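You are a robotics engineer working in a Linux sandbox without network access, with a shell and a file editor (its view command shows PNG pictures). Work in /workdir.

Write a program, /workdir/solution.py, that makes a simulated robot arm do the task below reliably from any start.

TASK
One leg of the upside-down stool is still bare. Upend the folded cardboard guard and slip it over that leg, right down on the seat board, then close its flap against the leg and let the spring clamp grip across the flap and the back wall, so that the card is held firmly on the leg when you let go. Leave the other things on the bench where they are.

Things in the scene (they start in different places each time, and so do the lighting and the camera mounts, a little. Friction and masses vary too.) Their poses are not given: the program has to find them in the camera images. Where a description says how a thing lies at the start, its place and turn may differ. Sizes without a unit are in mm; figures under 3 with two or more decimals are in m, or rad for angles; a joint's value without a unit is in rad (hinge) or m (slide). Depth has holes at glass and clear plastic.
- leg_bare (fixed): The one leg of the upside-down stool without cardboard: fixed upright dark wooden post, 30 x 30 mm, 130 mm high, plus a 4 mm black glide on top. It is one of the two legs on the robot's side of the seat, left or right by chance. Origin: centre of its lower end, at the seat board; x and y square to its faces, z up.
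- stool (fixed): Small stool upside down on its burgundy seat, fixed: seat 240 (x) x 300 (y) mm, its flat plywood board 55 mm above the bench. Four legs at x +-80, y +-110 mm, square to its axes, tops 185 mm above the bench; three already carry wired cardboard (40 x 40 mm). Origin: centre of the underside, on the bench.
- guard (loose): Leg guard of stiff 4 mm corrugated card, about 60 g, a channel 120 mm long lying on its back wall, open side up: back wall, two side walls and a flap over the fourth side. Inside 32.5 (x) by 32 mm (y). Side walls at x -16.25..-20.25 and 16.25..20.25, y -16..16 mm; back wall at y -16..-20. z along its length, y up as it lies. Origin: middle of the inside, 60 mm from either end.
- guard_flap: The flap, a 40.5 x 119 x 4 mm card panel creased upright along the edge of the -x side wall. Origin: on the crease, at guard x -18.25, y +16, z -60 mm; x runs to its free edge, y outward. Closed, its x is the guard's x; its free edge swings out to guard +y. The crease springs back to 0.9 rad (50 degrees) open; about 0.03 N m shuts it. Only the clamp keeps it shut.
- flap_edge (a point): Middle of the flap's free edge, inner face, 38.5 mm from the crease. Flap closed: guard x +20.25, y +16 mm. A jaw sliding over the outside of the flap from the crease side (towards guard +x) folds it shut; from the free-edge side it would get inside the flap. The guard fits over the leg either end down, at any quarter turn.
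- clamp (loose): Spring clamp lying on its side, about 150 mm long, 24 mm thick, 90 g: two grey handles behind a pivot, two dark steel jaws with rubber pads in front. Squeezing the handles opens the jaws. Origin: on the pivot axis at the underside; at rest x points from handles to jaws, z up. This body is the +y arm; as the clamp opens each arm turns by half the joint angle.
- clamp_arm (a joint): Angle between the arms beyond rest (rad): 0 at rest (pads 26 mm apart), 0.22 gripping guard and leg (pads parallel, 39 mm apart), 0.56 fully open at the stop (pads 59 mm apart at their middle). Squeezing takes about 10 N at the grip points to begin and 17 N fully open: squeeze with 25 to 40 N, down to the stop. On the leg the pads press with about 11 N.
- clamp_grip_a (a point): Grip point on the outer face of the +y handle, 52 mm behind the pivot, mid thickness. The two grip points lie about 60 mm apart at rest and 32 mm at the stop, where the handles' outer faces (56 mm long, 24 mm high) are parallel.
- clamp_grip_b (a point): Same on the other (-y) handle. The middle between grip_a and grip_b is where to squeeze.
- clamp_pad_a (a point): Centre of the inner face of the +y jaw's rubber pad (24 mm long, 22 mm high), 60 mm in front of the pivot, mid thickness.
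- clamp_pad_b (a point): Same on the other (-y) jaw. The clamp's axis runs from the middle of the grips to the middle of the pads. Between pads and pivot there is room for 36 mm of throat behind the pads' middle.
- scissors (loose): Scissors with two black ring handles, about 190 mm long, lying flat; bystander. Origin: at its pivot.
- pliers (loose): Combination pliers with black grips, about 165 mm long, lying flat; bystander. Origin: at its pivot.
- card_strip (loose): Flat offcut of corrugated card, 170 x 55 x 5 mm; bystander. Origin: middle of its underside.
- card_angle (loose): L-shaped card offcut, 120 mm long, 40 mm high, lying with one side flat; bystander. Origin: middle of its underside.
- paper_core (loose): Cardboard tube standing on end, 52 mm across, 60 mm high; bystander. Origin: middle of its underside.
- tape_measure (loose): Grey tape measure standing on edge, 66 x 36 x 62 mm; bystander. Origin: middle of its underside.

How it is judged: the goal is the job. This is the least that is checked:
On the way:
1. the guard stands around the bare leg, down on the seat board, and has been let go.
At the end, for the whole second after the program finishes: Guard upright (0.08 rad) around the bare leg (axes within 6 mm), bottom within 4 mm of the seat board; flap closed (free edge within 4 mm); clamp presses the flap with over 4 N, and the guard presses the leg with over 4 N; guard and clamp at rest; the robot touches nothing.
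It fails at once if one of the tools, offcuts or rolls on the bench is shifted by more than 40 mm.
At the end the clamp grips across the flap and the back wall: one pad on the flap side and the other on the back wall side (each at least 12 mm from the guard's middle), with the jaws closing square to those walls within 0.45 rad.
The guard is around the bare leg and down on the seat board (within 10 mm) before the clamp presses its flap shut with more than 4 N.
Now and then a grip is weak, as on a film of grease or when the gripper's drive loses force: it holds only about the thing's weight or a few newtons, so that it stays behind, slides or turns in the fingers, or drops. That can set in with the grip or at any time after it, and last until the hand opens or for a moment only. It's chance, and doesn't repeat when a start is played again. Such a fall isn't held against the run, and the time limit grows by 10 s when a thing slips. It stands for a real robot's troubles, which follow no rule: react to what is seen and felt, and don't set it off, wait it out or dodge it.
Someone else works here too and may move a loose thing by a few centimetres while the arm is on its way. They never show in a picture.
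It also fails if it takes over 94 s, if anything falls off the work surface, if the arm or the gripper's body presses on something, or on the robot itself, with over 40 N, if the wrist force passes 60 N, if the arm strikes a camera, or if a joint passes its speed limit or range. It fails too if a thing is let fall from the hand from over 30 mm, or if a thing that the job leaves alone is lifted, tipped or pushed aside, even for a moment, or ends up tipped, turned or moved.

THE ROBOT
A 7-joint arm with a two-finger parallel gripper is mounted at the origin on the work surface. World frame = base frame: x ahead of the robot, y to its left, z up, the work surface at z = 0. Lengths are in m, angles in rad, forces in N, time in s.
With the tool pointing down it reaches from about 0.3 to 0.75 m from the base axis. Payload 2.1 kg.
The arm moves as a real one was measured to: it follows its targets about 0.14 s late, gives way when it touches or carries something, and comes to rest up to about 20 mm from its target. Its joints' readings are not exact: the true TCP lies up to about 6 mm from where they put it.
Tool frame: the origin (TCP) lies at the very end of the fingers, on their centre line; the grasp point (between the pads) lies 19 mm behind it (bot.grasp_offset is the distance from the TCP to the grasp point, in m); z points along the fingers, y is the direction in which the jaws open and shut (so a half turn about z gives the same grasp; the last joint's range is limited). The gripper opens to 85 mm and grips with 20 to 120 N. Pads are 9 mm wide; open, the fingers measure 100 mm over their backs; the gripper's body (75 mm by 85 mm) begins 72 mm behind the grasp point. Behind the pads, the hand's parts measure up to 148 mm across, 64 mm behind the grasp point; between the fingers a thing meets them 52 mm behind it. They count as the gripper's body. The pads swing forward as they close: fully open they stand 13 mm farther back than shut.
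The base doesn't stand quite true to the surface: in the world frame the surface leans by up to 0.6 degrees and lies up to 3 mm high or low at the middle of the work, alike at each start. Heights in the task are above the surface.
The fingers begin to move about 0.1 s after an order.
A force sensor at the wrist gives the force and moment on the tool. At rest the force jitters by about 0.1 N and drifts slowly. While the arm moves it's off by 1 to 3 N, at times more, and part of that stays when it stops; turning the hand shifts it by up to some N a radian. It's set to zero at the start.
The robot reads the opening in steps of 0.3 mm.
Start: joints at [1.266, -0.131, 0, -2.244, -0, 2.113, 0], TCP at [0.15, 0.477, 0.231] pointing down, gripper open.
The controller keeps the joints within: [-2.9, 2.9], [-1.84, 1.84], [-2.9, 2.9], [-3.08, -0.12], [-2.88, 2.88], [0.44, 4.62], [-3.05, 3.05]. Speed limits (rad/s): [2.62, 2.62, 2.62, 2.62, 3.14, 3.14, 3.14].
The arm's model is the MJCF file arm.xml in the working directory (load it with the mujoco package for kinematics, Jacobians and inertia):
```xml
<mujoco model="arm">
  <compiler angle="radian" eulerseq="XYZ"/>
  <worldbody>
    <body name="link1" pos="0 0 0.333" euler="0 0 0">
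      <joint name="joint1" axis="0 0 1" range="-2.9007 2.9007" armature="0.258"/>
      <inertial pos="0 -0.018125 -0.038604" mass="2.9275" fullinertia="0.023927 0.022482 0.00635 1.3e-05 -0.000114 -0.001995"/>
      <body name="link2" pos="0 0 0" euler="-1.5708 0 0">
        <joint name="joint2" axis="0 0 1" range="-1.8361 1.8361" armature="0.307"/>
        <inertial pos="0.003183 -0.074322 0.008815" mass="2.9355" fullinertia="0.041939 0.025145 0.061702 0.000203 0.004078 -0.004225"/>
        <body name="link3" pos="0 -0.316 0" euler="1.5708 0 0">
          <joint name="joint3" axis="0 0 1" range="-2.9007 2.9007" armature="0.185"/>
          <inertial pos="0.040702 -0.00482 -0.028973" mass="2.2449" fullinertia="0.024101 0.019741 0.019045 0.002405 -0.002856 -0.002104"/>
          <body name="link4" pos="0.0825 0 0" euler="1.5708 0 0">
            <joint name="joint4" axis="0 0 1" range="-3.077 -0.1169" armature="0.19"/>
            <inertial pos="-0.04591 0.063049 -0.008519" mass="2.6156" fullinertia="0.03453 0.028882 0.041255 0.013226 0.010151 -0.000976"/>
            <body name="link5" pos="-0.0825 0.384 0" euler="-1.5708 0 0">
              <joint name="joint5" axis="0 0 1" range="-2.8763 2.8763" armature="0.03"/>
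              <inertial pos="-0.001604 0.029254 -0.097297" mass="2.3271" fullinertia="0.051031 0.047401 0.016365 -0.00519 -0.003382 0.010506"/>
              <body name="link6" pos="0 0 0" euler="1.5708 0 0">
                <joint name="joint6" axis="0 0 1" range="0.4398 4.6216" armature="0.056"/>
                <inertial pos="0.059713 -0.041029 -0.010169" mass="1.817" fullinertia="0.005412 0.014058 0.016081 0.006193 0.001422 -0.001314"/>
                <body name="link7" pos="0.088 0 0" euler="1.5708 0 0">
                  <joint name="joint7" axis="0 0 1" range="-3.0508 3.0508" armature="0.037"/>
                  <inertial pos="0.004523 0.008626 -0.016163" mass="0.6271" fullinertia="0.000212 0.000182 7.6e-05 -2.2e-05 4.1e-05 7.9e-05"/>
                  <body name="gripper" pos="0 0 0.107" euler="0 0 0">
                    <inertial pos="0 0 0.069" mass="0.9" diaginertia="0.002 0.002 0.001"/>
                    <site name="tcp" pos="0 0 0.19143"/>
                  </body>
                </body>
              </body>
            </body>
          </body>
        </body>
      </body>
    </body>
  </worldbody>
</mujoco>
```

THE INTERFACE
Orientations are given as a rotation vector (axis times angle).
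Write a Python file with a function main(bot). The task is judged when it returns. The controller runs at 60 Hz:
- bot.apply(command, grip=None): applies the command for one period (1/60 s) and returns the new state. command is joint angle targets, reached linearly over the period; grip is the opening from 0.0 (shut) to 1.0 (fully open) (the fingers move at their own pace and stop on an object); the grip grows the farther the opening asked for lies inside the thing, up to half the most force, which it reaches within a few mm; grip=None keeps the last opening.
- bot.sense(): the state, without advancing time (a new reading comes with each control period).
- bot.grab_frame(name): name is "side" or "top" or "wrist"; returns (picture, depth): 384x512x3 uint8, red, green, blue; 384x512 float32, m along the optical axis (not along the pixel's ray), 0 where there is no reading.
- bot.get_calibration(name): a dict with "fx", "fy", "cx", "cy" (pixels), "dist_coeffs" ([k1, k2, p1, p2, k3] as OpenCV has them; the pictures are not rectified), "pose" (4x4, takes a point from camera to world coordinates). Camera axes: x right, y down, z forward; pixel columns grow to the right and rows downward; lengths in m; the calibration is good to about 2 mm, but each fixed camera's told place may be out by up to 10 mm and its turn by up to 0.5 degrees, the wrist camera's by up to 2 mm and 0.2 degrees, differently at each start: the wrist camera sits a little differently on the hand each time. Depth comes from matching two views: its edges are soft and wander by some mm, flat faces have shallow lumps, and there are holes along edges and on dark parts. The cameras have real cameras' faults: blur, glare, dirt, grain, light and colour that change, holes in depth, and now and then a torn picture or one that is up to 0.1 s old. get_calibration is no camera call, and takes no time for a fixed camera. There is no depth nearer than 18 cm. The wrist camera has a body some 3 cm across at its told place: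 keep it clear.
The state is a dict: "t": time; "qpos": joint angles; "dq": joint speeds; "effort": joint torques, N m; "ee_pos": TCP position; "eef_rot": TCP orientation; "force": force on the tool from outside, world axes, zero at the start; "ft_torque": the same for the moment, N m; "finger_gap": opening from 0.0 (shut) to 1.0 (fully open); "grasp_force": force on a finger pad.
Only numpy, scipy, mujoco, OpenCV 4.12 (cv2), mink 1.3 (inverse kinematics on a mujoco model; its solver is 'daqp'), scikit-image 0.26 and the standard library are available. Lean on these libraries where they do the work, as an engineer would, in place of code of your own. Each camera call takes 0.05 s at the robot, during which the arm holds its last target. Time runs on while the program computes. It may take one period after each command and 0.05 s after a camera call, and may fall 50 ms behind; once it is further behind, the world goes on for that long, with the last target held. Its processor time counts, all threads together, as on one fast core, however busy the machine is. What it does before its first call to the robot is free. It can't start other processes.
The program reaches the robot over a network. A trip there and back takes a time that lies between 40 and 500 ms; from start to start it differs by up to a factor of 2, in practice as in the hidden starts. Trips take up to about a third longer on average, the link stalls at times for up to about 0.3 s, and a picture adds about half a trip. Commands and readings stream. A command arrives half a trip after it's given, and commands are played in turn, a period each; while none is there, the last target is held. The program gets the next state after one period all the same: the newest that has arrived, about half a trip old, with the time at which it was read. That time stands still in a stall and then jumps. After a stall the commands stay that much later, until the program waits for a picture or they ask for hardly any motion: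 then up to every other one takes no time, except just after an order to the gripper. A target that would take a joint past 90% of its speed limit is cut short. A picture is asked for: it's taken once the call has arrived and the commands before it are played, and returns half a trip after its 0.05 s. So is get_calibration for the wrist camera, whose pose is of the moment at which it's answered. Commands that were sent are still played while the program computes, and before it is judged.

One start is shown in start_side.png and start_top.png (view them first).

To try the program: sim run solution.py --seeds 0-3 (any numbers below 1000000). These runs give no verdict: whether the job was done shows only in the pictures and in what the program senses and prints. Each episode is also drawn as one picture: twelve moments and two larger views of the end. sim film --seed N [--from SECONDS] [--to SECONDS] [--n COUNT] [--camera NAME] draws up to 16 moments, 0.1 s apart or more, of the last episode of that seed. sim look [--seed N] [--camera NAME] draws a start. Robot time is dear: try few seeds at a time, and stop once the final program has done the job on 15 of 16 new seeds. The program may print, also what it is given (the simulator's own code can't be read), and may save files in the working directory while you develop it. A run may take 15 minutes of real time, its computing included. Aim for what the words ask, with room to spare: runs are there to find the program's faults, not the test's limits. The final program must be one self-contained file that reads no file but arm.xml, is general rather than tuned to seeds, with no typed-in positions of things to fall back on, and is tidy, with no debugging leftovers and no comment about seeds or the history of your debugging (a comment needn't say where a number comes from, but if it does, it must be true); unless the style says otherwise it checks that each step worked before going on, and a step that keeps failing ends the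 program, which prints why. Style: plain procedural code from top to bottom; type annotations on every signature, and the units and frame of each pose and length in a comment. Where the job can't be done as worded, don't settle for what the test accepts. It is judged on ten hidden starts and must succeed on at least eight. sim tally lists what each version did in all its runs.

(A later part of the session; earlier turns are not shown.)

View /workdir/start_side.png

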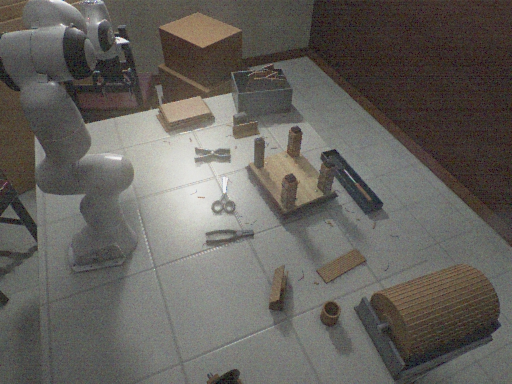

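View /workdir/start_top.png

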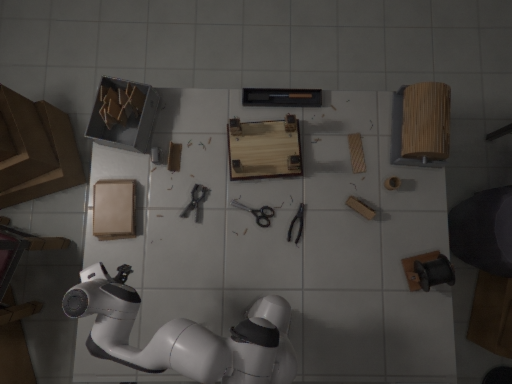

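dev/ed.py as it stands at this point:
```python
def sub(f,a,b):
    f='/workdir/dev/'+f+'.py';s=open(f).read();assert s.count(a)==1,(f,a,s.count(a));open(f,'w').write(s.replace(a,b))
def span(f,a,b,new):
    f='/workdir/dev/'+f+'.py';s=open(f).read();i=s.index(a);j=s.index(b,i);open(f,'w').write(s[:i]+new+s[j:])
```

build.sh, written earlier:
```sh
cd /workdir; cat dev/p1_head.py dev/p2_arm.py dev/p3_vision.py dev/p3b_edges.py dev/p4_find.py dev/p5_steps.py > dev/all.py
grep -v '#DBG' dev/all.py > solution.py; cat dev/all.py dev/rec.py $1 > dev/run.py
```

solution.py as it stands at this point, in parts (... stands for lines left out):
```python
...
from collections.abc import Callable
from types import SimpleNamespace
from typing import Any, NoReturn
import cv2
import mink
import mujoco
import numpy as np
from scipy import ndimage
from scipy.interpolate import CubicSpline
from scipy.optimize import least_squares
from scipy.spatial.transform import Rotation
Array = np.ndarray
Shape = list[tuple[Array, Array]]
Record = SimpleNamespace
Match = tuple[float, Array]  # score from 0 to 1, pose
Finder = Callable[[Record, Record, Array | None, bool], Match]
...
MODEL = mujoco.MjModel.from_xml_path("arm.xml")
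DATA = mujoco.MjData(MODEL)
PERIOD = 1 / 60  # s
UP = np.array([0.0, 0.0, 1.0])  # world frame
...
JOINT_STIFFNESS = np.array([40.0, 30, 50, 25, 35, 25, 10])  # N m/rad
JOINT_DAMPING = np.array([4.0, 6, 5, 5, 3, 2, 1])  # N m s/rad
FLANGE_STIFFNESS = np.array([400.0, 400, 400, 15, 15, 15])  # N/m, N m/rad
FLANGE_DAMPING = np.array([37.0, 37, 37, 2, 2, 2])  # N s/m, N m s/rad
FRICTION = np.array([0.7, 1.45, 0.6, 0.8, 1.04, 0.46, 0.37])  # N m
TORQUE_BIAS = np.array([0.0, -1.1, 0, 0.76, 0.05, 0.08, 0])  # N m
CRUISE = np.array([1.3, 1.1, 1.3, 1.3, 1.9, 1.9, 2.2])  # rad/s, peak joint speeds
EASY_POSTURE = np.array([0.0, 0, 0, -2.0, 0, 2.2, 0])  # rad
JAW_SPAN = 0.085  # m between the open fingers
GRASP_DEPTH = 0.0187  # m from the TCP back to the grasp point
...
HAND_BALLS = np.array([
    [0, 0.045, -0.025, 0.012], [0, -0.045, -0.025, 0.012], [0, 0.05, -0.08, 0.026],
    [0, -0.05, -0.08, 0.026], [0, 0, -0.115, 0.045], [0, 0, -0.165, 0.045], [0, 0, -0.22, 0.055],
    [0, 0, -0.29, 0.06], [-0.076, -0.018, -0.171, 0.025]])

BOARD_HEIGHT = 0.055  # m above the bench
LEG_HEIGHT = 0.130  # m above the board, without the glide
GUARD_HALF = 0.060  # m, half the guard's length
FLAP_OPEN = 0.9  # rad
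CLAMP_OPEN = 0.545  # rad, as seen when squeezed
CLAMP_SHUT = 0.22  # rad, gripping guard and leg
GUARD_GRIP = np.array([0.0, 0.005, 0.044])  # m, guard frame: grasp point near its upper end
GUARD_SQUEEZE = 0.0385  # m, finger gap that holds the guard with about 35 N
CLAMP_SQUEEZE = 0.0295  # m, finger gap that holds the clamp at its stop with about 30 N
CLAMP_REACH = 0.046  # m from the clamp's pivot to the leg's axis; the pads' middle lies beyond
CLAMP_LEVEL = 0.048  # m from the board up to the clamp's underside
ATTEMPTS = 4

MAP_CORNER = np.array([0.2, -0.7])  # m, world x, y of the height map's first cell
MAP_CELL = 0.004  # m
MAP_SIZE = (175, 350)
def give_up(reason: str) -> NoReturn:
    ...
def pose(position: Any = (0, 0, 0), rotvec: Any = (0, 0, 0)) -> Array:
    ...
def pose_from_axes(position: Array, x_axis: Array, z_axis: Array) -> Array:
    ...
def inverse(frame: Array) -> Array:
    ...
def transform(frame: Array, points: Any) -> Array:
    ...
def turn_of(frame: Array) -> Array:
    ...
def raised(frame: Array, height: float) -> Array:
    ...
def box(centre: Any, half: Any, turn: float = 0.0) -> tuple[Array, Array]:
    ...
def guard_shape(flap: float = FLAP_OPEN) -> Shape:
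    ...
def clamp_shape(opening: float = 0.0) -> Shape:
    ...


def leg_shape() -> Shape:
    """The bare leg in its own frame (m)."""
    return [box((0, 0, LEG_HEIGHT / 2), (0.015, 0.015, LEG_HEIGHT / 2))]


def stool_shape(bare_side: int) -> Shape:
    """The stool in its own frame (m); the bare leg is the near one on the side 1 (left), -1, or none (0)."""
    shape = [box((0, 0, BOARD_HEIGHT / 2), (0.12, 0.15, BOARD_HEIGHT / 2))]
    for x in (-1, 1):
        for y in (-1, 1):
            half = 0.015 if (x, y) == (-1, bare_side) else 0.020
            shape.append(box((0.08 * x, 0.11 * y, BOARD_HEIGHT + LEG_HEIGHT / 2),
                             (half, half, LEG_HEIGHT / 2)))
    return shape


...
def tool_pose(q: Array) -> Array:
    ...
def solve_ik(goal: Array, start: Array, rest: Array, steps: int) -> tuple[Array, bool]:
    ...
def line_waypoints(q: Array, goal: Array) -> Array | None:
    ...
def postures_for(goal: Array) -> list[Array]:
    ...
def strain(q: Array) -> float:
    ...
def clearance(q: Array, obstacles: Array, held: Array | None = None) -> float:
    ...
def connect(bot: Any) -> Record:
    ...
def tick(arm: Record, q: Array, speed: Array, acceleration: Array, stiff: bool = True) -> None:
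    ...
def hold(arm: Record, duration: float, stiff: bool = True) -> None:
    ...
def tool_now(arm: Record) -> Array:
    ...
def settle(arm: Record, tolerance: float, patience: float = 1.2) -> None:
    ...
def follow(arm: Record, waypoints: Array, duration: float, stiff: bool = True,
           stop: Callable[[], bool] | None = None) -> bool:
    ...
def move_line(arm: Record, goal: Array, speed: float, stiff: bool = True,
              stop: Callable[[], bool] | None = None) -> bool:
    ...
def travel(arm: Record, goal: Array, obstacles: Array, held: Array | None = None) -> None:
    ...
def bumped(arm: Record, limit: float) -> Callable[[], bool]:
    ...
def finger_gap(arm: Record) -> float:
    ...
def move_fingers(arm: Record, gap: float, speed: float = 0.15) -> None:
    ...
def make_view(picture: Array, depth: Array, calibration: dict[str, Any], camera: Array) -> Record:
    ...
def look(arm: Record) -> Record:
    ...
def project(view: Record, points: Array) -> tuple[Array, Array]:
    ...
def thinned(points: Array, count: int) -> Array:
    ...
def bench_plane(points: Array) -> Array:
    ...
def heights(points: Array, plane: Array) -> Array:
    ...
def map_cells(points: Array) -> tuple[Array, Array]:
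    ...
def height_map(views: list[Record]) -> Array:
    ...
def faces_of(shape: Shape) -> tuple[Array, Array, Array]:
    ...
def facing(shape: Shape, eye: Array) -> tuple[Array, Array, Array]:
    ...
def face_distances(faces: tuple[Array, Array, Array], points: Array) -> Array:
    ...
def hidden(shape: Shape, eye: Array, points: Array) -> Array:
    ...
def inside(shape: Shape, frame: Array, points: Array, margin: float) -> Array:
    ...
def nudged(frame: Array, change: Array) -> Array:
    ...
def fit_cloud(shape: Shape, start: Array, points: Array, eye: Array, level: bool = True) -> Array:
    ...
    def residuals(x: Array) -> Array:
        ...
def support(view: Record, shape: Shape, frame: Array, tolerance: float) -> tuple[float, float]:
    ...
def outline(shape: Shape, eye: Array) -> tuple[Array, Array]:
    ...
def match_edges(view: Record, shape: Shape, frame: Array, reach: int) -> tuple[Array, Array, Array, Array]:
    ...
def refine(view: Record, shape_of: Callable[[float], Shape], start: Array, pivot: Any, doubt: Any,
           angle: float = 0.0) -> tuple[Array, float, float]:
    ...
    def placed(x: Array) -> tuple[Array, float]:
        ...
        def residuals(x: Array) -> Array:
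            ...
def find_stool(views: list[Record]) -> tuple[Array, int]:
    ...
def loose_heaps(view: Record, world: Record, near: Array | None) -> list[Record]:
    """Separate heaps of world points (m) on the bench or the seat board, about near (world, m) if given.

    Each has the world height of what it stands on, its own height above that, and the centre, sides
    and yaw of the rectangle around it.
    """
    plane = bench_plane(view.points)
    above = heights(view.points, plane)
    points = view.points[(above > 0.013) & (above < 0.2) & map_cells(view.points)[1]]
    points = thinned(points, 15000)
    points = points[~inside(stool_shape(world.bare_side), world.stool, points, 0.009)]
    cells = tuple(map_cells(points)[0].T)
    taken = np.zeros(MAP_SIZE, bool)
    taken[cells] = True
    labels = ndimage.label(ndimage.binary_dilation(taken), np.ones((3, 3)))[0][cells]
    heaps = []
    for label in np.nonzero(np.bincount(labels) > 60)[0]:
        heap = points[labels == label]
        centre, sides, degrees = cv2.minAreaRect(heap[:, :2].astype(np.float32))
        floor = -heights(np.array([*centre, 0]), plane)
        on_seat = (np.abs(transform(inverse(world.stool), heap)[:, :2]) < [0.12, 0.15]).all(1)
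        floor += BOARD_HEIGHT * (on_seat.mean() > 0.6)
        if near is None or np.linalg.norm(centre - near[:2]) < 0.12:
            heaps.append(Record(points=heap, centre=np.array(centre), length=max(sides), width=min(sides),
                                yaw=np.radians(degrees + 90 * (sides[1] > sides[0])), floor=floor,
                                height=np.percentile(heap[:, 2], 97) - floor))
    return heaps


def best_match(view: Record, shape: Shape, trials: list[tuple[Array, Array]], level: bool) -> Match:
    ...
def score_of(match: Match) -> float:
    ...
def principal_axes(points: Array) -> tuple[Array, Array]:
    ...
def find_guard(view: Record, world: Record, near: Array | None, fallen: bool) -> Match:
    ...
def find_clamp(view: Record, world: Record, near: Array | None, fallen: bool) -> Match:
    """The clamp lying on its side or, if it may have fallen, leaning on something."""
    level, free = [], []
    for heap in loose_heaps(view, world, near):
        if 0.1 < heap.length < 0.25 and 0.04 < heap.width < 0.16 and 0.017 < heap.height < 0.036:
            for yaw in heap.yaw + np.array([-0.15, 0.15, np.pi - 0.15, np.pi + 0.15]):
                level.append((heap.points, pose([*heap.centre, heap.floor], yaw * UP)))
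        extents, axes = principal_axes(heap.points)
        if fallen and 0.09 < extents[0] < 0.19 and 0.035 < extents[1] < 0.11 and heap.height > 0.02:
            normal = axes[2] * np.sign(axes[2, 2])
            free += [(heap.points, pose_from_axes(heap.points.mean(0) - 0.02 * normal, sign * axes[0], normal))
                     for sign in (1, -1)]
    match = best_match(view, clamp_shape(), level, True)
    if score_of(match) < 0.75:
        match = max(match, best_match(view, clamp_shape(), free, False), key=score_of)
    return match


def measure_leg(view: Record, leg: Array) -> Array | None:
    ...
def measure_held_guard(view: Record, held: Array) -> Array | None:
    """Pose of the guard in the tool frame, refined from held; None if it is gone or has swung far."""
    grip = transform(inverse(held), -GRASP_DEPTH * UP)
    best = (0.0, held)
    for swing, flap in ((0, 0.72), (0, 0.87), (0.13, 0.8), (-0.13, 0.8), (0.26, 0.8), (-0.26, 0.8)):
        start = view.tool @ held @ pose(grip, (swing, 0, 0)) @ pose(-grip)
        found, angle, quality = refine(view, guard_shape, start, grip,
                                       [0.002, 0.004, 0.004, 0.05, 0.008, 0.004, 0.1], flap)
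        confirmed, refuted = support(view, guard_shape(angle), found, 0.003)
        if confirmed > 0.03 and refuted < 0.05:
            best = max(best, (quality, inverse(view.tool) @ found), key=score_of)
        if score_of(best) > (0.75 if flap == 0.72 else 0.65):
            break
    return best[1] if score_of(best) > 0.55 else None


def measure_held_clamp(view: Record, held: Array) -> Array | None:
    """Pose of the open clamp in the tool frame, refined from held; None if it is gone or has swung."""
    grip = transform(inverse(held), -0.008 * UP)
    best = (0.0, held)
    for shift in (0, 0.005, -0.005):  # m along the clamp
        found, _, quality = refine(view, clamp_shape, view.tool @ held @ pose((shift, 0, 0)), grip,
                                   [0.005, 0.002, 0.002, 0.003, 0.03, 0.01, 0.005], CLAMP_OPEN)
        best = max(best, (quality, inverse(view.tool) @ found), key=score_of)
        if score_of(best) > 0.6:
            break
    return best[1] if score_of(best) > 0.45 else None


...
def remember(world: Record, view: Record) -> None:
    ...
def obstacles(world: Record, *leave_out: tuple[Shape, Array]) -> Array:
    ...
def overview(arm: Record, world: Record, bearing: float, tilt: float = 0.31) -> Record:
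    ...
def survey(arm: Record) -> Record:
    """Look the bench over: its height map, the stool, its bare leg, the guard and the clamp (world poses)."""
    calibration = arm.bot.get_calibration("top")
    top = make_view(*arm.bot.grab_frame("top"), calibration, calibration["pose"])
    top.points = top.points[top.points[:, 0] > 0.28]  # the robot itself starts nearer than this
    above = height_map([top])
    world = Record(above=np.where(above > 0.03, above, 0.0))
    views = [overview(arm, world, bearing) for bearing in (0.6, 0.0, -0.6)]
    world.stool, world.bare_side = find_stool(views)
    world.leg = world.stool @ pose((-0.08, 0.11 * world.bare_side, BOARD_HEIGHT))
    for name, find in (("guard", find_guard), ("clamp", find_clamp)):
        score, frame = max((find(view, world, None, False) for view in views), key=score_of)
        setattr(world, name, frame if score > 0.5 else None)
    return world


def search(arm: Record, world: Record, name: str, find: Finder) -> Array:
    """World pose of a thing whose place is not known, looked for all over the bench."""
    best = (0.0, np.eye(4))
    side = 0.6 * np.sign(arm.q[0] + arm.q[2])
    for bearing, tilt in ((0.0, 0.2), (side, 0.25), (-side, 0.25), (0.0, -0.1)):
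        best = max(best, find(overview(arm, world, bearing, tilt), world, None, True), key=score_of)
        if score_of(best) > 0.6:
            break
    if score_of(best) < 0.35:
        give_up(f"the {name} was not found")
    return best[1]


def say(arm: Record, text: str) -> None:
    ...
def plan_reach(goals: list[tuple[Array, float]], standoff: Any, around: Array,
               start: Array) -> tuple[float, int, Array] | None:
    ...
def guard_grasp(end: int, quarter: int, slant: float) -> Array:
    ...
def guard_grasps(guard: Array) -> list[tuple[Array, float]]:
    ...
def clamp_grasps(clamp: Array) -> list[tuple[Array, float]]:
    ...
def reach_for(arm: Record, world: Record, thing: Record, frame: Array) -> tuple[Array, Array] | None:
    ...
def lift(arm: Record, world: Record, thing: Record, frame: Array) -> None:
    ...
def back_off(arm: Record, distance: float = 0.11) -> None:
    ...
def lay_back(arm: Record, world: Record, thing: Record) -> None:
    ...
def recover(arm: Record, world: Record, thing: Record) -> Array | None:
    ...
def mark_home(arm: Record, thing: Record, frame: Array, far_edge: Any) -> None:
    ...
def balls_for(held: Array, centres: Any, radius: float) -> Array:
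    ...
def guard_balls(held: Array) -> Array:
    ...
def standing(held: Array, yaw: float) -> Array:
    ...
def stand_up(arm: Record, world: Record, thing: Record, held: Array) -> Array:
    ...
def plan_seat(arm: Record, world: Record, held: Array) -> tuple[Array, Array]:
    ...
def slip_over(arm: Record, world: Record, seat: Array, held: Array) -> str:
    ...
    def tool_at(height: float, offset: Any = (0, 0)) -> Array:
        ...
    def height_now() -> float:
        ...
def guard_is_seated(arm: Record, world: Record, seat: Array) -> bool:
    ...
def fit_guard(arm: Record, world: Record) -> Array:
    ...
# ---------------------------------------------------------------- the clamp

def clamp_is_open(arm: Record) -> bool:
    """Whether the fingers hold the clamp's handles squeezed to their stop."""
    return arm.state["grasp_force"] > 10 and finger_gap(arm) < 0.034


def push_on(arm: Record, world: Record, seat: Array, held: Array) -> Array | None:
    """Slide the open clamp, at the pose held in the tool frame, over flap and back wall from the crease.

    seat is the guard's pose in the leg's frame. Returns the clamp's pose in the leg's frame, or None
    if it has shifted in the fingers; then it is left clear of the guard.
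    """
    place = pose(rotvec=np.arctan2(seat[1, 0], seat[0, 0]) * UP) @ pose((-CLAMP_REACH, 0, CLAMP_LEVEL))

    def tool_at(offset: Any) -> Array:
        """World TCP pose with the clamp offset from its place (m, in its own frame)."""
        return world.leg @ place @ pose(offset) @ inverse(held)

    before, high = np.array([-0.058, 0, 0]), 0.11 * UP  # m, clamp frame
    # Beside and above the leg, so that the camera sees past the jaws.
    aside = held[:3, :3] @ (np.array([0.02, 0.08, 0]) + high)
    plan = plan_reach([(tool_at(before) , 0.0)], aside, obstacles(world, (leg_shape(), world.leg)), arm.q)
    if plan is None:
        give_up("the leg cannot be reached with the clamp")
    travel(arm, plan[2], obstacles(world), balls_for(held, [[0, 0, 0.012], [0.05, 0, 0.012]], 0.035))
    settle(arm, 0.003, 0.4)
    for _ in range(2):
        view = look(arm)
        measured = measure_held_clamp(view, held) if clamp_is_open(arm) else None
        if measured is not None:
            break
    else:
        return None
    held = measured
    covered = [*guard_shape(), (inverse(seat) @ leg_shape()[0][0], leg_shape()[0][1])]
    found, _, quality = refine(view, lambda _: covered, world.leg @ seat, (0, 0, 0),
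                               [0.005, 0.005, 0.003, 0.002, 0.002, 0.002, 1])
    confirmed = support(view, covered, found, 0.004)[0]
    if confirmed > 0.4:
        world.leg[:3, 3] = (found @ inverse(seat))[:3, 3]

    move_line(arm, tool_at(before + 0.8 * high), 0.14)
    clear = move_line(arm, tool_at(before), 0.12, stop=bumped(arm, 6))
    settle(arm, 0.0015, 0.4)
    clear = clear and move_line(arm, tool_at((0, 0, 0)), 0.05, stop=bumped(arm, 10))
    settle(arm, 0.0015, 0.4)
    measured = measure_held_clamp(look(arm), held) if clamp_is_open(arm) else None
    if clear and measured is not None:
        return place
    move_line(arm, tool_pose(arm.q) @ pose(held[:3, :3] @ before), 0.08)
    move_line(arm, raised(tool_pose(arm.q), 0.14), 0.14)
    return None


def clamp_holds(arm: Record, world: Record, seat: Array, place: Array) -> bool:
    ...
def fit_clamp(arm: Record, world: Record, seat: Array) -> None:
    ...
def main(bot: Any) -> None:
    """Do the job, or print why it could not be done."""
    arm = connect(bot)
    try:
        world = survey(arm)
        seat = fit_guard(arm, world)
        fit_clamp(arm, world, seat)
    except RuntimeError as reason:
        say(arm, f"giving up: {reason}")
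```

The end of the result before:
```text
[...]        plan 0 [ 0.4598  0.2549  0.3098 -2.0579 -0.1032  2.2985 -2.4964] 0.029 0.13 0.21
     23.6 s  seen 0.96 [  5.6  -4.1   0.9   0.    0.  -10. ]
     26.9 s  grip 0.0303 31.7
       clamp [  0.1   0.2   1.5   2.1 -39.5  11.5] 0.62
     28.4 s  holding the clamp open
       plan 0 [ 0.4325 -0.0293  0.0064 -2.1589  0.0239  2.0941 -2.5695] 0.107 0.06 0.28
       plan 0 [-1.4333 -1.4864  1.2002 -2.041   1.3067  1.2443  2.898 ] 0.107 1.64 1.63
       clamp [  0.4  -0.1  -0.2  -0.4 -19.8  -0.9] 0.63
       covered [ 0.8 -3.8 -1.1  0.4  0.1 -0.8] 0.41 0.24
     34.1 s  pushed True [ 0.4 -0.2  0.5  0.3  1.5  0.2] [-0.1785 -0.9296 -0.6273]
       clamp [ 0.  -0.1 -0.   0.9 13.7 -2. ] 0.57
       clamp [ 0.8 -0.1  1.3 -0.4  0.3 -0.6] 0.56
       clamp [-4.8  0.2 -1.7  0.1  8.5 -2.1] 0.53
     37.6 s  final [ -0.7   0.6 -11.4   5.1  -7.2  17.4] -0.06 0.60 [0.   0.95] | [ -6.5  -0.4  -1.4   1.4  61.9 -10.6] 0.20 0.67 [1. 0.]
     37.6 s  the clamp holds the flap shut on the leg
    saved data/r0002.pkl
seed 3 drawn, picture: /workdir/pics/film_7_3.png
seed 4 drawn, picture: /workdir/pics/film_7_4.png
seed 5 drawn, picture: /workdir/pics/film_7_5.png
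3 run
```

```bash
cd /workdir; python - <<'E'
import pickle,cv2,numpy as np
rows=[]
for f in('r0003','r0004','r0002'):
    log,fr,cal=pickle.load(open(f'data/{f}.pkl','rb'));n=len(fr)
    rows.append(np.hstack([fr[i]['im'][...,::-1] for i in(n-9,n-8,n-3,n-1)]))
cv2.imwrite('pics/m.png',np.vstack(rows))
E
```

View /workdir/pics/m.png

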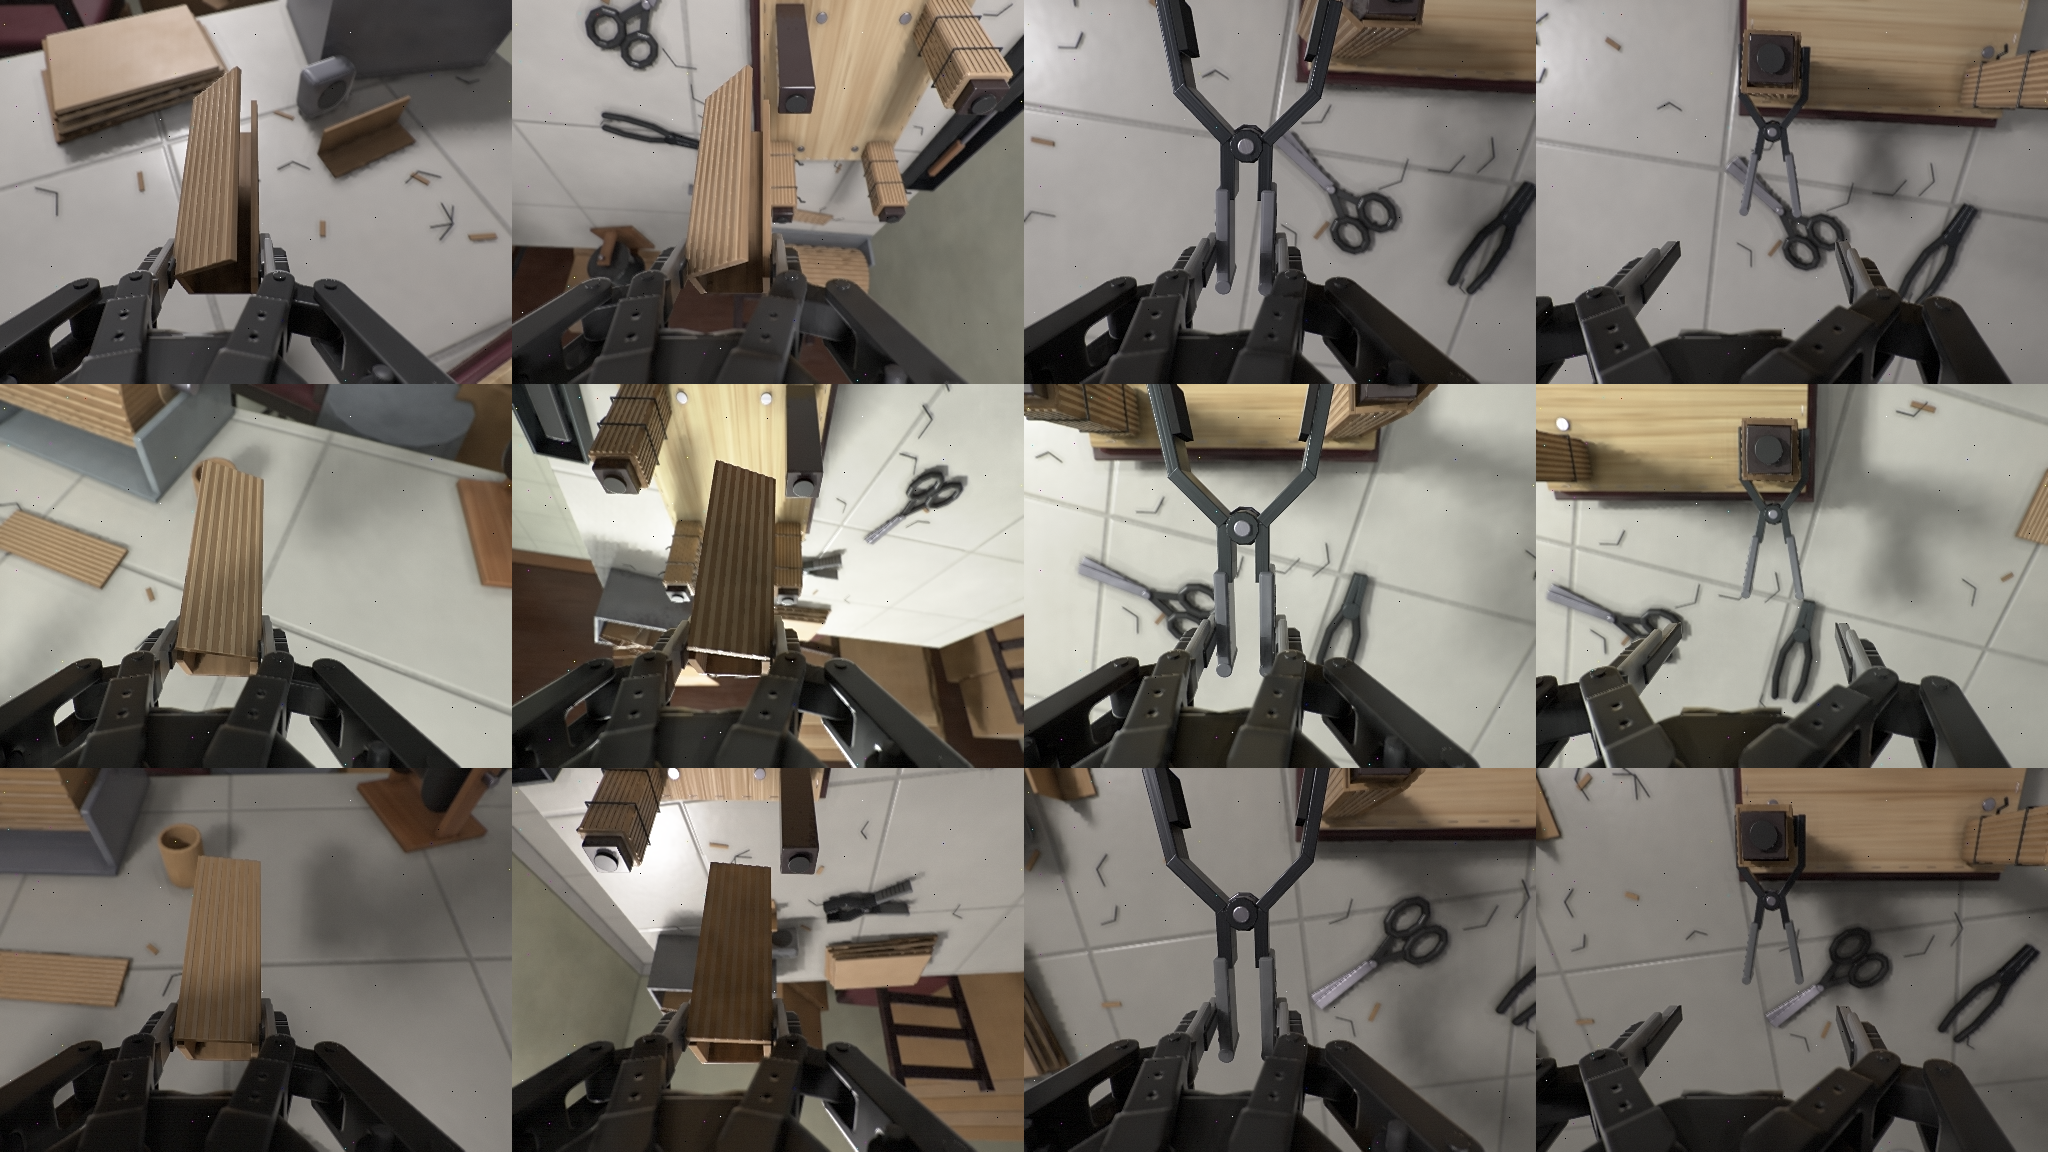

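```bash
cd /workdir/dev; python - <<'E'
from ed import *
sub('p1_head','GUARD_GRIP = np.array([0.0, 0.005, 0.044])  # m, guard frame: grasp point near its upper end','GUARD_GRIP = np.array([0.0, 0.001, 0.052])  # m, guard frame: grasp point, the pads clear of the crease')
sub('p1_head','CLAMP_REACH = 0.046','CLAMP_REACH = 0.044')
sub('p1_head','''def stool_shape''','''def covered_shape(seat: Array, flap: float) -> Shape:
    """Leg and guard in the leg's frame (m), the guard at the pose seat with its flap at an angle (rad)."""
    return leg_shape() + [(seat @ frame, half) for frame, half in guard_shape(flap)]


def stool_shape''')
sub('p4_find','''    points = points[~inside(stool_shape(world.bare_side), world.stool, points, 0.009)]
''','''    points = points[~inside(stool_shape(world.bare_side), world.stool, points, 0.009)]
    if world.seat is not None:
        for flap in (0.0, FLAP_OPEN):
            points = points[~inside(guard_shape(flap), world.leg @ world.seat, points, 0.006)]
''')
sub('p4_find','''    if score_of(match) < 0.75:
        match = max(match, best_match(view, clamp_shape(), free, False), key=score_of)
''','''    for opening in (0.0, CLAMP_SHUT):
        if score_of(match) < 0.75:
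            match = max(match, best_match(view, clamp_shape(opening), free, False), key=score_of)
''')
sub('p4_find','or, if it may have fallen, leaning on something.','or, if it may have fallen, leaning or hanging on something.')
sub('p4_find','((0, 0.72), (0, 0.87), (0.13, 0.8)','((0, 0.85), (0, 0.6), (0, 0.25), (0.13, 0.8)')
sub('p4_find','if score_of(best) > (0.75 if flap == 0.72 else 0.65):','if score_of(best) > 0.75:')
sub('p4_find','''        if score_of(best) > 0.6:
            break
    return best[1] if score_of(best) > 0.45 else None''','''        if score_of(best) > 0.55:
            break
    return best[1] if score_of(best) > 0.42 else None''')
sub('p5_steps','world = Record(above=np.where(above > 0.03, above, 0.0))','world = Record(above=np.where(above > 0.03, above, 0.0), seat=None)')
span('p5_steps','def push_on','def main','''def clamp_place(world: Record) -> Array:
    """World pose of the open clamp astride the guard, its handles on the crease's side."""
    yaw = np.arctan2(world.seat[1, 0], world.seat[0, 0])
    return world.leg @ pose(rotvec=yaw * UP) @ pose((-CLAMP_REACH, 0, CLAMP_LEVEL))


def push_on(arm: Record, world: Record, held: Array) -> bool:
    """Slide the open clamp, at the pose held in the tool frame, over flap and back wall from the crease.

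    False if it is blocked or has shifted in the fingers; the hand has then drawn back from the guard.
    """
    def tool_at(offset: Any) -> Array:
        """World TCP pose with the clamp offset from its place (m, in its own frame)."""
        return clamp_place(world) @ pose(offset) @ inverse(held)

    before, high = np.array([-0.06, 0, 0]), 0.11 * UP  # m, clamp frame
    aside = held[:3, :3] @ (np.array([0.03, 0.095, 0]) + high)  # so that the camera sees past the jaws
    plan = plan_reach([(tool_at((0, 0, 0)), 0.0)], aside, obstacles(world, (leg_shape(), world.leg)), arm.q)
    if plan is None:
        give_up("the leg cannot be reached with the clamp")
    travel(arm, plan[2], obstacles(world), balls_for(held, [[0, 0, 0.012], [0.05, 0, 0.012]], 0.03))
    settle(arm, 0.003, 0.4)
    view, held = look_at_clamp(arm, held)
    if held is None:
        return False
    found, flap, quality = refine(view, lambda flap: covered_shape(world.seat, flap), world.leg,
                                  LEG_HEIGHT * UP, [0.005, 0.005, 0.003, 0.001, 0.001, 0.0005, 0.05], FLAP_OPEN)
    confirmed = support(view, covered_shape(world.seat, flap), found, 0.004)[0]
    print('   covered', six(inverse(world.leg) @ found), np.round([flap, quality, confirmed], 2))  #DBG
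    if confirmed > 0.3:
        world.leg = found

    move_line(arm, tool_at(before + high), 0.16)
    clear = move_line(arm, tool_at(before), 0.13, stop=bumped(arm, 6))
    if clear:
        settle(arm, 0.0015, 0.4)
        clear = move_line(arm, tool_at((0, 0, 0)), 0.05, stop=bumped(arm, 10))
        settle(arm, 0.0015, 0.4)
        say(arm, f"pushed {clear} {six(inverse(tool_at((0, 0, 0))) @ tool_now(arm))} {arm.state['force']}")  #DBG
        measured = look_at_clamp(arm, held)[1]
        if clear and measured is not None and abs((inverse(held) @ measured)[0, 3]) < 0.006:
            return True
        move_line(arm, tool_at(before), 0.08)
    move_line(arm, tool_at(before + 1.2 * high), 0.14)
    return False


def flap_is_shut(arm: Record, world: Record) -> bool:
    """Whether the wrist camera, above the leg, shows the flap shut, which only the clamp can keep it."""
    for _ in range(2):
        view = look(arm)
        leg, flap, quality = refine(view, lambda flap: covered_shape(world.seat, flap), world.leg,
                                    LEG_HEIGHT * UP, [0.003, 0.003, 0.003, 0.001, 0.001, 0.01, 0.1])
        upper = view.points[transform(inverse(leg), view.points)[:, 2] > 0.1]
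        swept = inside([box((0, 0.04, 0), (0.02, 0.013, 0.07))], leg @ world.seat, upper, 0.0).sum()
        confirmed = support(view, covered_shape(world.seat, flap), leg, 0.004)[0]
        sc, cl = find_clamp(view, world, leg[:3, 3] + clamp_place(world)[:3, 0] * -.06, True)  #DBG
        say(arm, f"final {six(inverse(world.leg) @ leg)} {flap:.2f} {quality:.2f} {confirmed:.2f} {swept} | {sc:.2f} {six(inverse(clamp_place(world)) @ cl)}")  #DBG
        if confirmed > 0.3 and abs(flap) < 0.12 and swept < 40:
            return True
    return False


def fit_clamp(arm: Record, world: Record) -> None:
    """Take the clamp and leave it gripping the guard."""
    thing = Record(name="clamp", shape=clamp_shape(), find=find_clamp, grasps=clamp_grasps,
                   standoff=(0, 0, -0.13), home=None, fallen=False)
    frame = world.clamp
    for _ in range(ATTEMPTS):
        if frame is None:
            frame = search(arm, world, thing.name, find_clamp)
        reached = reach_for(arm, world, thing, frame)
        if reached is None:
            frame = None
            continue
        frame, grasp = reached
        mark_home(arm, thing, frame, (0.072, 0, 0))
        move_fingers(arm, 0.066)
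        move_fingers(arm, CLAMP_SQUEEZE, 0.06)
        say(arm, f"grip {finger_gap(arm):.4f} {arm.state['grasp_force']:.1f}")  #DBG
        if not clamp_is_open(arm):
            say(arm, "no firm grip on the clamp")
            back_off(arm, 0.13)
            thing.fallen = True
            continue
        if np.linalg.norm(transform(inverse(world.leg) @ frame, (0.06, 0, 0))[:2]) < 0.035:
            move_line(arm, pose(-0.06 * frame[:3, 0]) @ tool_pose(arm.q), 0.08)  # off the guard first
        lift(arm, world, thing, frame)
        # As the handles close, the pivot moves ahead and the pads swing forward, lifting the hand.
        held = look_at_clamp(arm, inverse(pose((-0.007, 0, 0.004)) @ grasp))[1]
        if held is None or not push_on(arm, world, held):
            frame = recover(arm, world, thing)
            continue
        move_fingers(arm, 0.056, 0.04)
        back_off(arm, 0.13)
        if flap_is_shut(arm, world):
            say(arm, "the clamp holds the flap shut on the leg")
            return
        say(arm, "the clamp does not hold the flap shut")
        frame, thing.fallen = None, True
    give_up("the clamp could not be put on the guard")


''')
sub('p5_steps','''def clamp_place''','''def look_at_clamp(arm: Record, held: Array) -> tuple[Record, Array | None]:
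    """A view, and the clamp's pose in the tool frame refined from held; None unless it is held open there."""
    for _ in range(2):
        view = look(arm)
        measured = measure_held_clamp(view, held) if clamp_is_open(arm) else None
        if measured is not None:
            break
    return view, measured


def clamp_place''')
sub('p5_steps','''        seat = fit_guard(arm, world)
        fit_clamp(arm, world, seat)''','''        world.seat = fit_guard(arm, world)
        fit_clamp(arm, world)''')
E
cd ..; sh dev/build.sh;  sim run dev/run.py --seeds 4-9 | grep -v '   plan'
```

```text
seed 4: ran (46.17 s, 1.85 s of it while the program computed)
  peaks (forces smoothed over 0.04 s; joint_speed as a share of its limit): {'wrist_N': 7.21, 'joint_speed': 0.69}
  printed:
    stool widths [0.0395 0.0276] -1
    guard 0.81 [ 0.4475 -0.3886  0.0179]
    clamp 0.83 [ 0.4676  0.3287 -0.0032]
      8.4 s  seen 0.97 [-2.8  1.6 -0.8  0.   1.1  0. ]
     10.9 s  grip 0.0393 32.3
       held [ -0.2   0.2   0.1   1.6 -11.6  -3.2] [0.82 0.92 0.2  0.  ]
     12.5 s  holding the guard
       leg [-1.4  2.   0.9 -0.3 13.2  0.1] 0.63 0.71
       held [ 0.  -0.   0.4 -8.7 -2.2  0.2] [0.85 0.89 0.19 0.  ]
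       held [ 0.6  0.2  3.6 15.5 12.6  3.1] [0.91 0.85 0.2  0.  ]
     19.1 s  peck [ 0.    -0.001] True 0.1146 [-0.8371 -0.6676 -1.055 ]
     21.1 s  down 0.0002 [-1.5816 -0.7453  3.2265]
     23.2 s  seated [0.001  0.0035 0.0004] 0.90 0.86 0.84
     23.2 s  the guard stands on the board, around the leg
     26.6 s  seen 0.98 [ -1.3  -3.7  -0.4   0.    0.  -15.9]
     29.9 s  grip 0.0303 32.0
       clamp [  1.   -0.6   2.    0.5 -37.3  -9.5] 0.62
       clamp [-1.   0.1 -0.8  1.4 21.  -0.5] 0.65
       covered [-0.2  1.6  0.8  0.9 -0.5 -0.1] [0.92 0.72 0.79]
     41.2 s  pushed True [ 0.5 -0.6  0.5 -0.3  1.1  1.4] [ 1.0253 -0.5536 -0.9007]
       clamp [ 0.7 -0.   0.9  5.2 -2.4 -1.5] 0.62
     44.6 s  final [  0.2  -4.1  -0.   -0.4  -0.4 -17.3] -0.04 0.74 0.91 0 | 0.82 [ -4.5  -3.1  -2.8   2.6  30.8 -33.3]
     44.6 s  the clamp holds the flap shut on the leg
    saved data/r0008.pkl
seed 5: ran (39.7 s, 1.87 s of it while the program computed)
  peaks (forces smoothed over 0.04 s; joint_speed as a share of its limit): {'wrist_N': 6.37, 'joint_speed': 0.5}
  printed:
    stool widths [0.0261 0.0395] 1
    guard 0.88 [ 0.4599 -0.3053  0.0195]
    clamp 0.77 [ 0.4761  0.4121 -0.0036]
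      7.7 s  seen 0.98 [-2.5  2.9  3.9  0.  -7.7  0. ]
     10.2 s  grip 0.0393 32.1
       held [ 0.  -0.2  0.9 -6.3  1.7 -1.3] [0.77 0.87 0.22 0.01]
     11.8 s  holding the guard
       leg [ 1.5 -2.2 -0.9  0.6  1.3  0.1] 0.87 0.71
       held [ 0.   0.2  0.2 -6.  -2.6 -1.4] [0.78 0.85 0.21 0.  ]
       held [-0.   0.   0.1 -0.2  0.3 -0.6] [0.79 0.88 0.22 0.  ]
     18.0 s  peck [ 0.    -0.001] True 0.1150 [-0.053  -0.8873 -1.0184]
     20.0 s  down 0.0002 [-0.259  -0.9679  2.4339]
     21.9 s  seated [0.0005 0.0011 0.0007] 0.87 0.86 0.86
     21.9 s  the guard stands on the board, around the leg
     23.9 s  seen 0.93 [ 4.6 -4.1  0.9  0.   0.  -7.5]
     27.2 s  grip 0.0303 31.5
       clamp [  0.1   0.1   1.6   3.  -29.1   8.9] 0.64
       clamp [  0.5  -0.1  -0.2  -2.  -21.2  -0.7] 0.66
       covered [ 2.4  1.3  1.9 -0.1 -0.   0.1] [0.85 0.7  0.94]
     34.7 s  pushed True [ 0.3 -0.3  0.4  1.   0.7  0.3] [-0.4999 -1.1095 -0.9418]
       clamp [-0.5  0.  -1.4  2.2 18.  -2.2] 0.59
     38.1 s  final [-0.2 -1.3 -0.2  0.  -0.2 -7.1] -0.02 0.83 0.91 0 | 0.80 [ -6.5  -0.7  -2.2  -7.5  64.4 -20.8]
     38.1 s  the clamp holds the flap shut on the leg
    saved data/r0006.pkl
seed 6: ran (41.48 s, 1.82 s of it while the program computed)
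  peaks (forces smoothed over 0.04 s; joint_speed as a share of its limit): {'wrist_N': 7.7, 'joint_speed': 0.6}
  printed:
    stool widths [0.0265 0.0374] 1
    guard 0.9 [0.4662 0.3493 0.0194]
    clamp 0.79 [ 0.4439 -0.3423  0.0023]
      7.7 s  seen 0.93 [  1.9  -0.1   3.5   0.  -14.5   0. ]
     10.1 s  grip 0.0390 30.7
       held [  0.1  -1.3   0.7 -20.    2.6   0.4] [0.9  0.82 0.18 0.02]
     11.5 s  holding the guard
       leg [ 0.1 -2.  -0.7 -2.2  0.1  0.1] 0.82 0.82
       held [-0.1  0.3  0.4 13.9  0.3 -1.9] [0.83 0.85 0.29 0.  ]
       held [  0.1  -0.5  -0.7 -15.5  -1.2   1. ] [0.93 0.76 0.24 0.01]
     17.2 s  peck [ 0.    -0.001] True 0.1159 [-0.2195 -1.4506  0.2049]
     19.3 s  down 0.0016 [-1.4874 -0.5607  4.0256]
     21.2 s  seated [ 0.0003 -0.0018  0.0017] 0.92 0.75 0.61
     21.2 s  the guard stands on the board, around the leg
     23.7 s  seen 0.99 [-3.1 -1.   1.1  0.   0.  -7.2]
     26.9 s  grip 0.0300 30.3
       clamp [ -0.8  -2.1   1.9   7.1   3.5 -27.5] 0.65
       clamp [ 0.3 -0.   0.1  2.3 -0.3 -0.1] 0.67
       covered [ 3.2  2.8  7.9  1.4 -6.8 -0.1] [1.01 0.73 0.93]
     36.6 s  pushed True [-0.7 -0.7  1.4  5.5  1.3 -2.9] [-1.0252  0.1205 -0.5097]
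       clamp [-0.5  0.3 -0.1  3.3 -4.1  1.6] 0.61
     40.0 s  final [-1.2  0.2 -0.1 -0.3  0.4 -5.3] 0.09 0.69 0.81 0 | 0.00 [-517.2 -118.7 -107.8    1.     6.7   77.1]
     40.0 s  the clamp holds the flap shut on the leg
    saved data/r0005.pkl
seed 7: ran (39.64 s, 1.63 s of it while the program computed)
  peaks (forces smoothed over 0.04 s; joint_speed as a share of its limit): {'wrist_N': 7.57, 'joint_speed': 0.69}
  printed:
    stool widths [0.038  0.0249] -1
    guard 0.87 [0.4906 0.3832 0.0203]
    clamp 0.79 [ 0.4786 -0.3643  0.0032]
      8.5 s  seen 0.96 [ 0.9 -1.2  4.7  0.   6.1  0. ]
     10.9 s  grip 0.0390 29.9
       held [ -0.7  -1.7  -1.  -17.6  -4.7   0.7] [0.83 0.83 0.33 0.  ]
     12.7 s  holding the guard
       leg [-0.9  0.1 -0.9 -2.3  0.1  0.1] 0.77 0.78
       held [-0.1  0.1  0.4 13.1  1.1  0.7] [0.85 0.84 0.33 0.  ]
       held [-0.   0.1 -0.1  1.3  0.8 -0.2] [0.85 0.85 0.33 0.  ]
     18.5 s  peck [ 0.    -0.001] True 0.1147 [-0.8814 -0.3525 -0.4487]
     20.5 s  down 0.0014 [-1.9748  1.2954  4.2191]
     22.5 s  seated [0.0005 0.0007 0.0022] 0.90 0.77 0.71
     22.5 s  the guard stands on the board, around the leg
     24.7 s  seen 0.98 [ -1.7  -1.4   0.4   0.    0.  -26.4]
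     28.1 s  grip 0.0300 30.3
       clamp [  0.4  -1.5   0.7  13.3  -1.1 -37.1] 0.63
       clamp [ 0.2 -0.1 -0.7  2.9 -7.9 -1.3] 0.66
       covered [ 1.2  1.9  0.4 -0.1  0.5  0. ] [1.01 0.71 0.84]
     38.3 s  giving up: a straight move is out of the arm's reach
    saved data/r0007.pkl
seed 8: ran (42.47 s, 1.68 s of it while the program computed)
  peaks (forces smoothed over 0.04 s; joint_speed as a share of its limit): {'wrist_N': 7.26, 'joint_speed': 0.6}; upsets: ['guard was moved 16 mm at 6.9 s']
  printed:
    stool widths [0.0271 0.0381] 1
    guard 0.85 [0.4234 0.3935 0.0199]
    clamp 0.78 [ 0.4953 -0.3653  0.0025]
      8.0 s  seen 0.95 [  4.8  -1.6 -11.5   0.  -11.2   0. ]
      9.3 s  seen 0.93 [ 0.   0.   0.   0.  -1.8  0. ]
     11.8 s  grip 0.0390 30.2
       held [ -1.   -1.7  -0.4 -24.9   1.6  -2.2] [0.83 0.79 0.31 0.  ]
     13.2 s  holding the guard
       leg [-1.6 -2.1 -1.3 -1.4 -0.9  0.1] 0.87 0.79
       held [ 0.   0.1  0.3 20.4 -0.1  1.2] [0.85 0.83 0.33 0.  ]
       held [-0.1  0.1 -0.1 -0.3  1.2  0.6] [0.85 0.84 0.33 0.  ]
     19.3 s  peck [ 0.    -0.001] True 0.1159 [ 0.7031  2.0627 -1.5823]
     21.3 s  down 0.0012 [-0.3383  2.6311  1.8831]
     23.2 s  seated [ 0.0007 -0.0004  0.0018] 0.89 0.82 0.68
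     23.2 s  the guard stands on the board, around the leg
     25.6 s  seen 0.98 [-2.8 -0.4  1.1  0.   0.  -8.2]
     28.9 s  grip 0.0303 30.8
       clamp [ -1.2  -1.7   0.7   7.9  -0.9 -43. ] 0.64
       clamp [-0.1 -0.1 -0.8  0.8  2.7  0.4] 0.68
       covered [ 1.9  0.7  2.6 -0.3 -0.4 -0. ] [0.9  0.76 0.95]
     37.6 s  pushed True [-0.5  0.3  0.1 -1.9 -0.2 -1.1] [ 1.5474  1.292  -0.8713]
       clamp [-1.9  0.  -1.9  0.4 29.7 -3.6] 0.59
     40.8 s  final [-0.5  0.1  0.6 -0.6 -0.2 -1.4] 0.10 0.69 0.85 0 | 0.69 [ -3.   -1.    0.5  -3.   19.  -38.4]
     40.8 s  the clamp holds the flap shut on the leg
    saved data/r0010.pkl
seed 9: ran (42.43 s, 1.58 s of it while the program computed)
  peaks (forces smoothed over 0.04 s; joint_speed as a share of its limit): {'wrist_N': 7.1, 'joint_speed': 0.6}; upsets: ['guard was moved 22 mm at 6.5 s']
  printed:
    stool widths [0.0272 0.0383] 1
    guard 0.86 [0.5174 0.4255 0.0189]
    clamp 0.82 [ 0.4498 -0.3429  0.0021]
      7.5 s  seen 0.93 [-10.4   0.4  20.4   0.   -3.9   0. ]
      8.8 s  seen 0.93 [-0.1  0.1 -0.1  0.  -0.7  0. ]
     11.2 s  grip 0.0390 30.3
       held [ -0.1  -1.5  -0.5 -18.6  12.7  -2.8] [0.82 0.82 0.27 0.  ]
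     12.7 s  holding the guard
       leg [ 0.7 -3.5 -1.  -1.4 -0.4  0.1] 0.77 0.82
       held [-0.   0.3  0.3 17.5  1.4 -3. ] [0.84 0.83 0.29 0.  ]
       held [-0.   0.  -0.1  1.8 -1.6  2.4] [0.84 0.85 0.31 0.  ]
     18.6 s  peck [ 0.    -0.001] True 0.1160 [-1.1319  0.0477 -0.7159]
     20.5 s  down 0.0015 [-2.7527  0.5556  3.5723]
     22.4 s  seated [ 0.0008 -0.0006  0.0022] 0.90 0.86 0.69
     22.4 s  the guard stands on the board, around the leg
     24.9 s  seen 0.98 [ -0.1  -4.2   1.2   0.    0.  -11.8]
     28.1 s  grip 0.0300 30.2
       clamp [ -1.2  -1.7   1.1   1.1  -0.2 -13.9] 0.62
       clamp [  0.7  -0.1   0.4  -4.  -27.9  -0.5] 0.65
       covered [ 3.9  0.9  8.5 -0.1 -5.8  0. ] [0.9  0.76 0.95]
     37.5 s  pushed True [-0.6  0.3  1.3 -1.7  3.2 -0.3] [-0.5988  1.0904 -0.6768]
       clamp [ 0.1  0.2  0.4  0.2 -5.7  2.2] 0.57
     40.9 s  final [-1.5  0.2 -0.1  0.2  0.6 -2.7] 0.02 0.70 0.94 0 | 0.00 [-552.9   -8.2 -107.7    1.     6.3 -159.7]
     40.9 s  the clamp holds the flap shut on the leg
    saved data/r0009.pkl
seed 4 drawn, picture: /workdir/pics/film_13_4.png
seed 5 drawn, picture: /workdir/pics/film_13_5.png
seed 6 drawn, picture: /workdir/pics/film_13_6.png
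seed 7 drawn, picture: /workdir/pics/film_13_7.png
seed 8 drawn, picture: /workdir/pics/film_13_8.png
seed 9 drawn, picture: /workdir/pics/film_13_9.png
6 run
```

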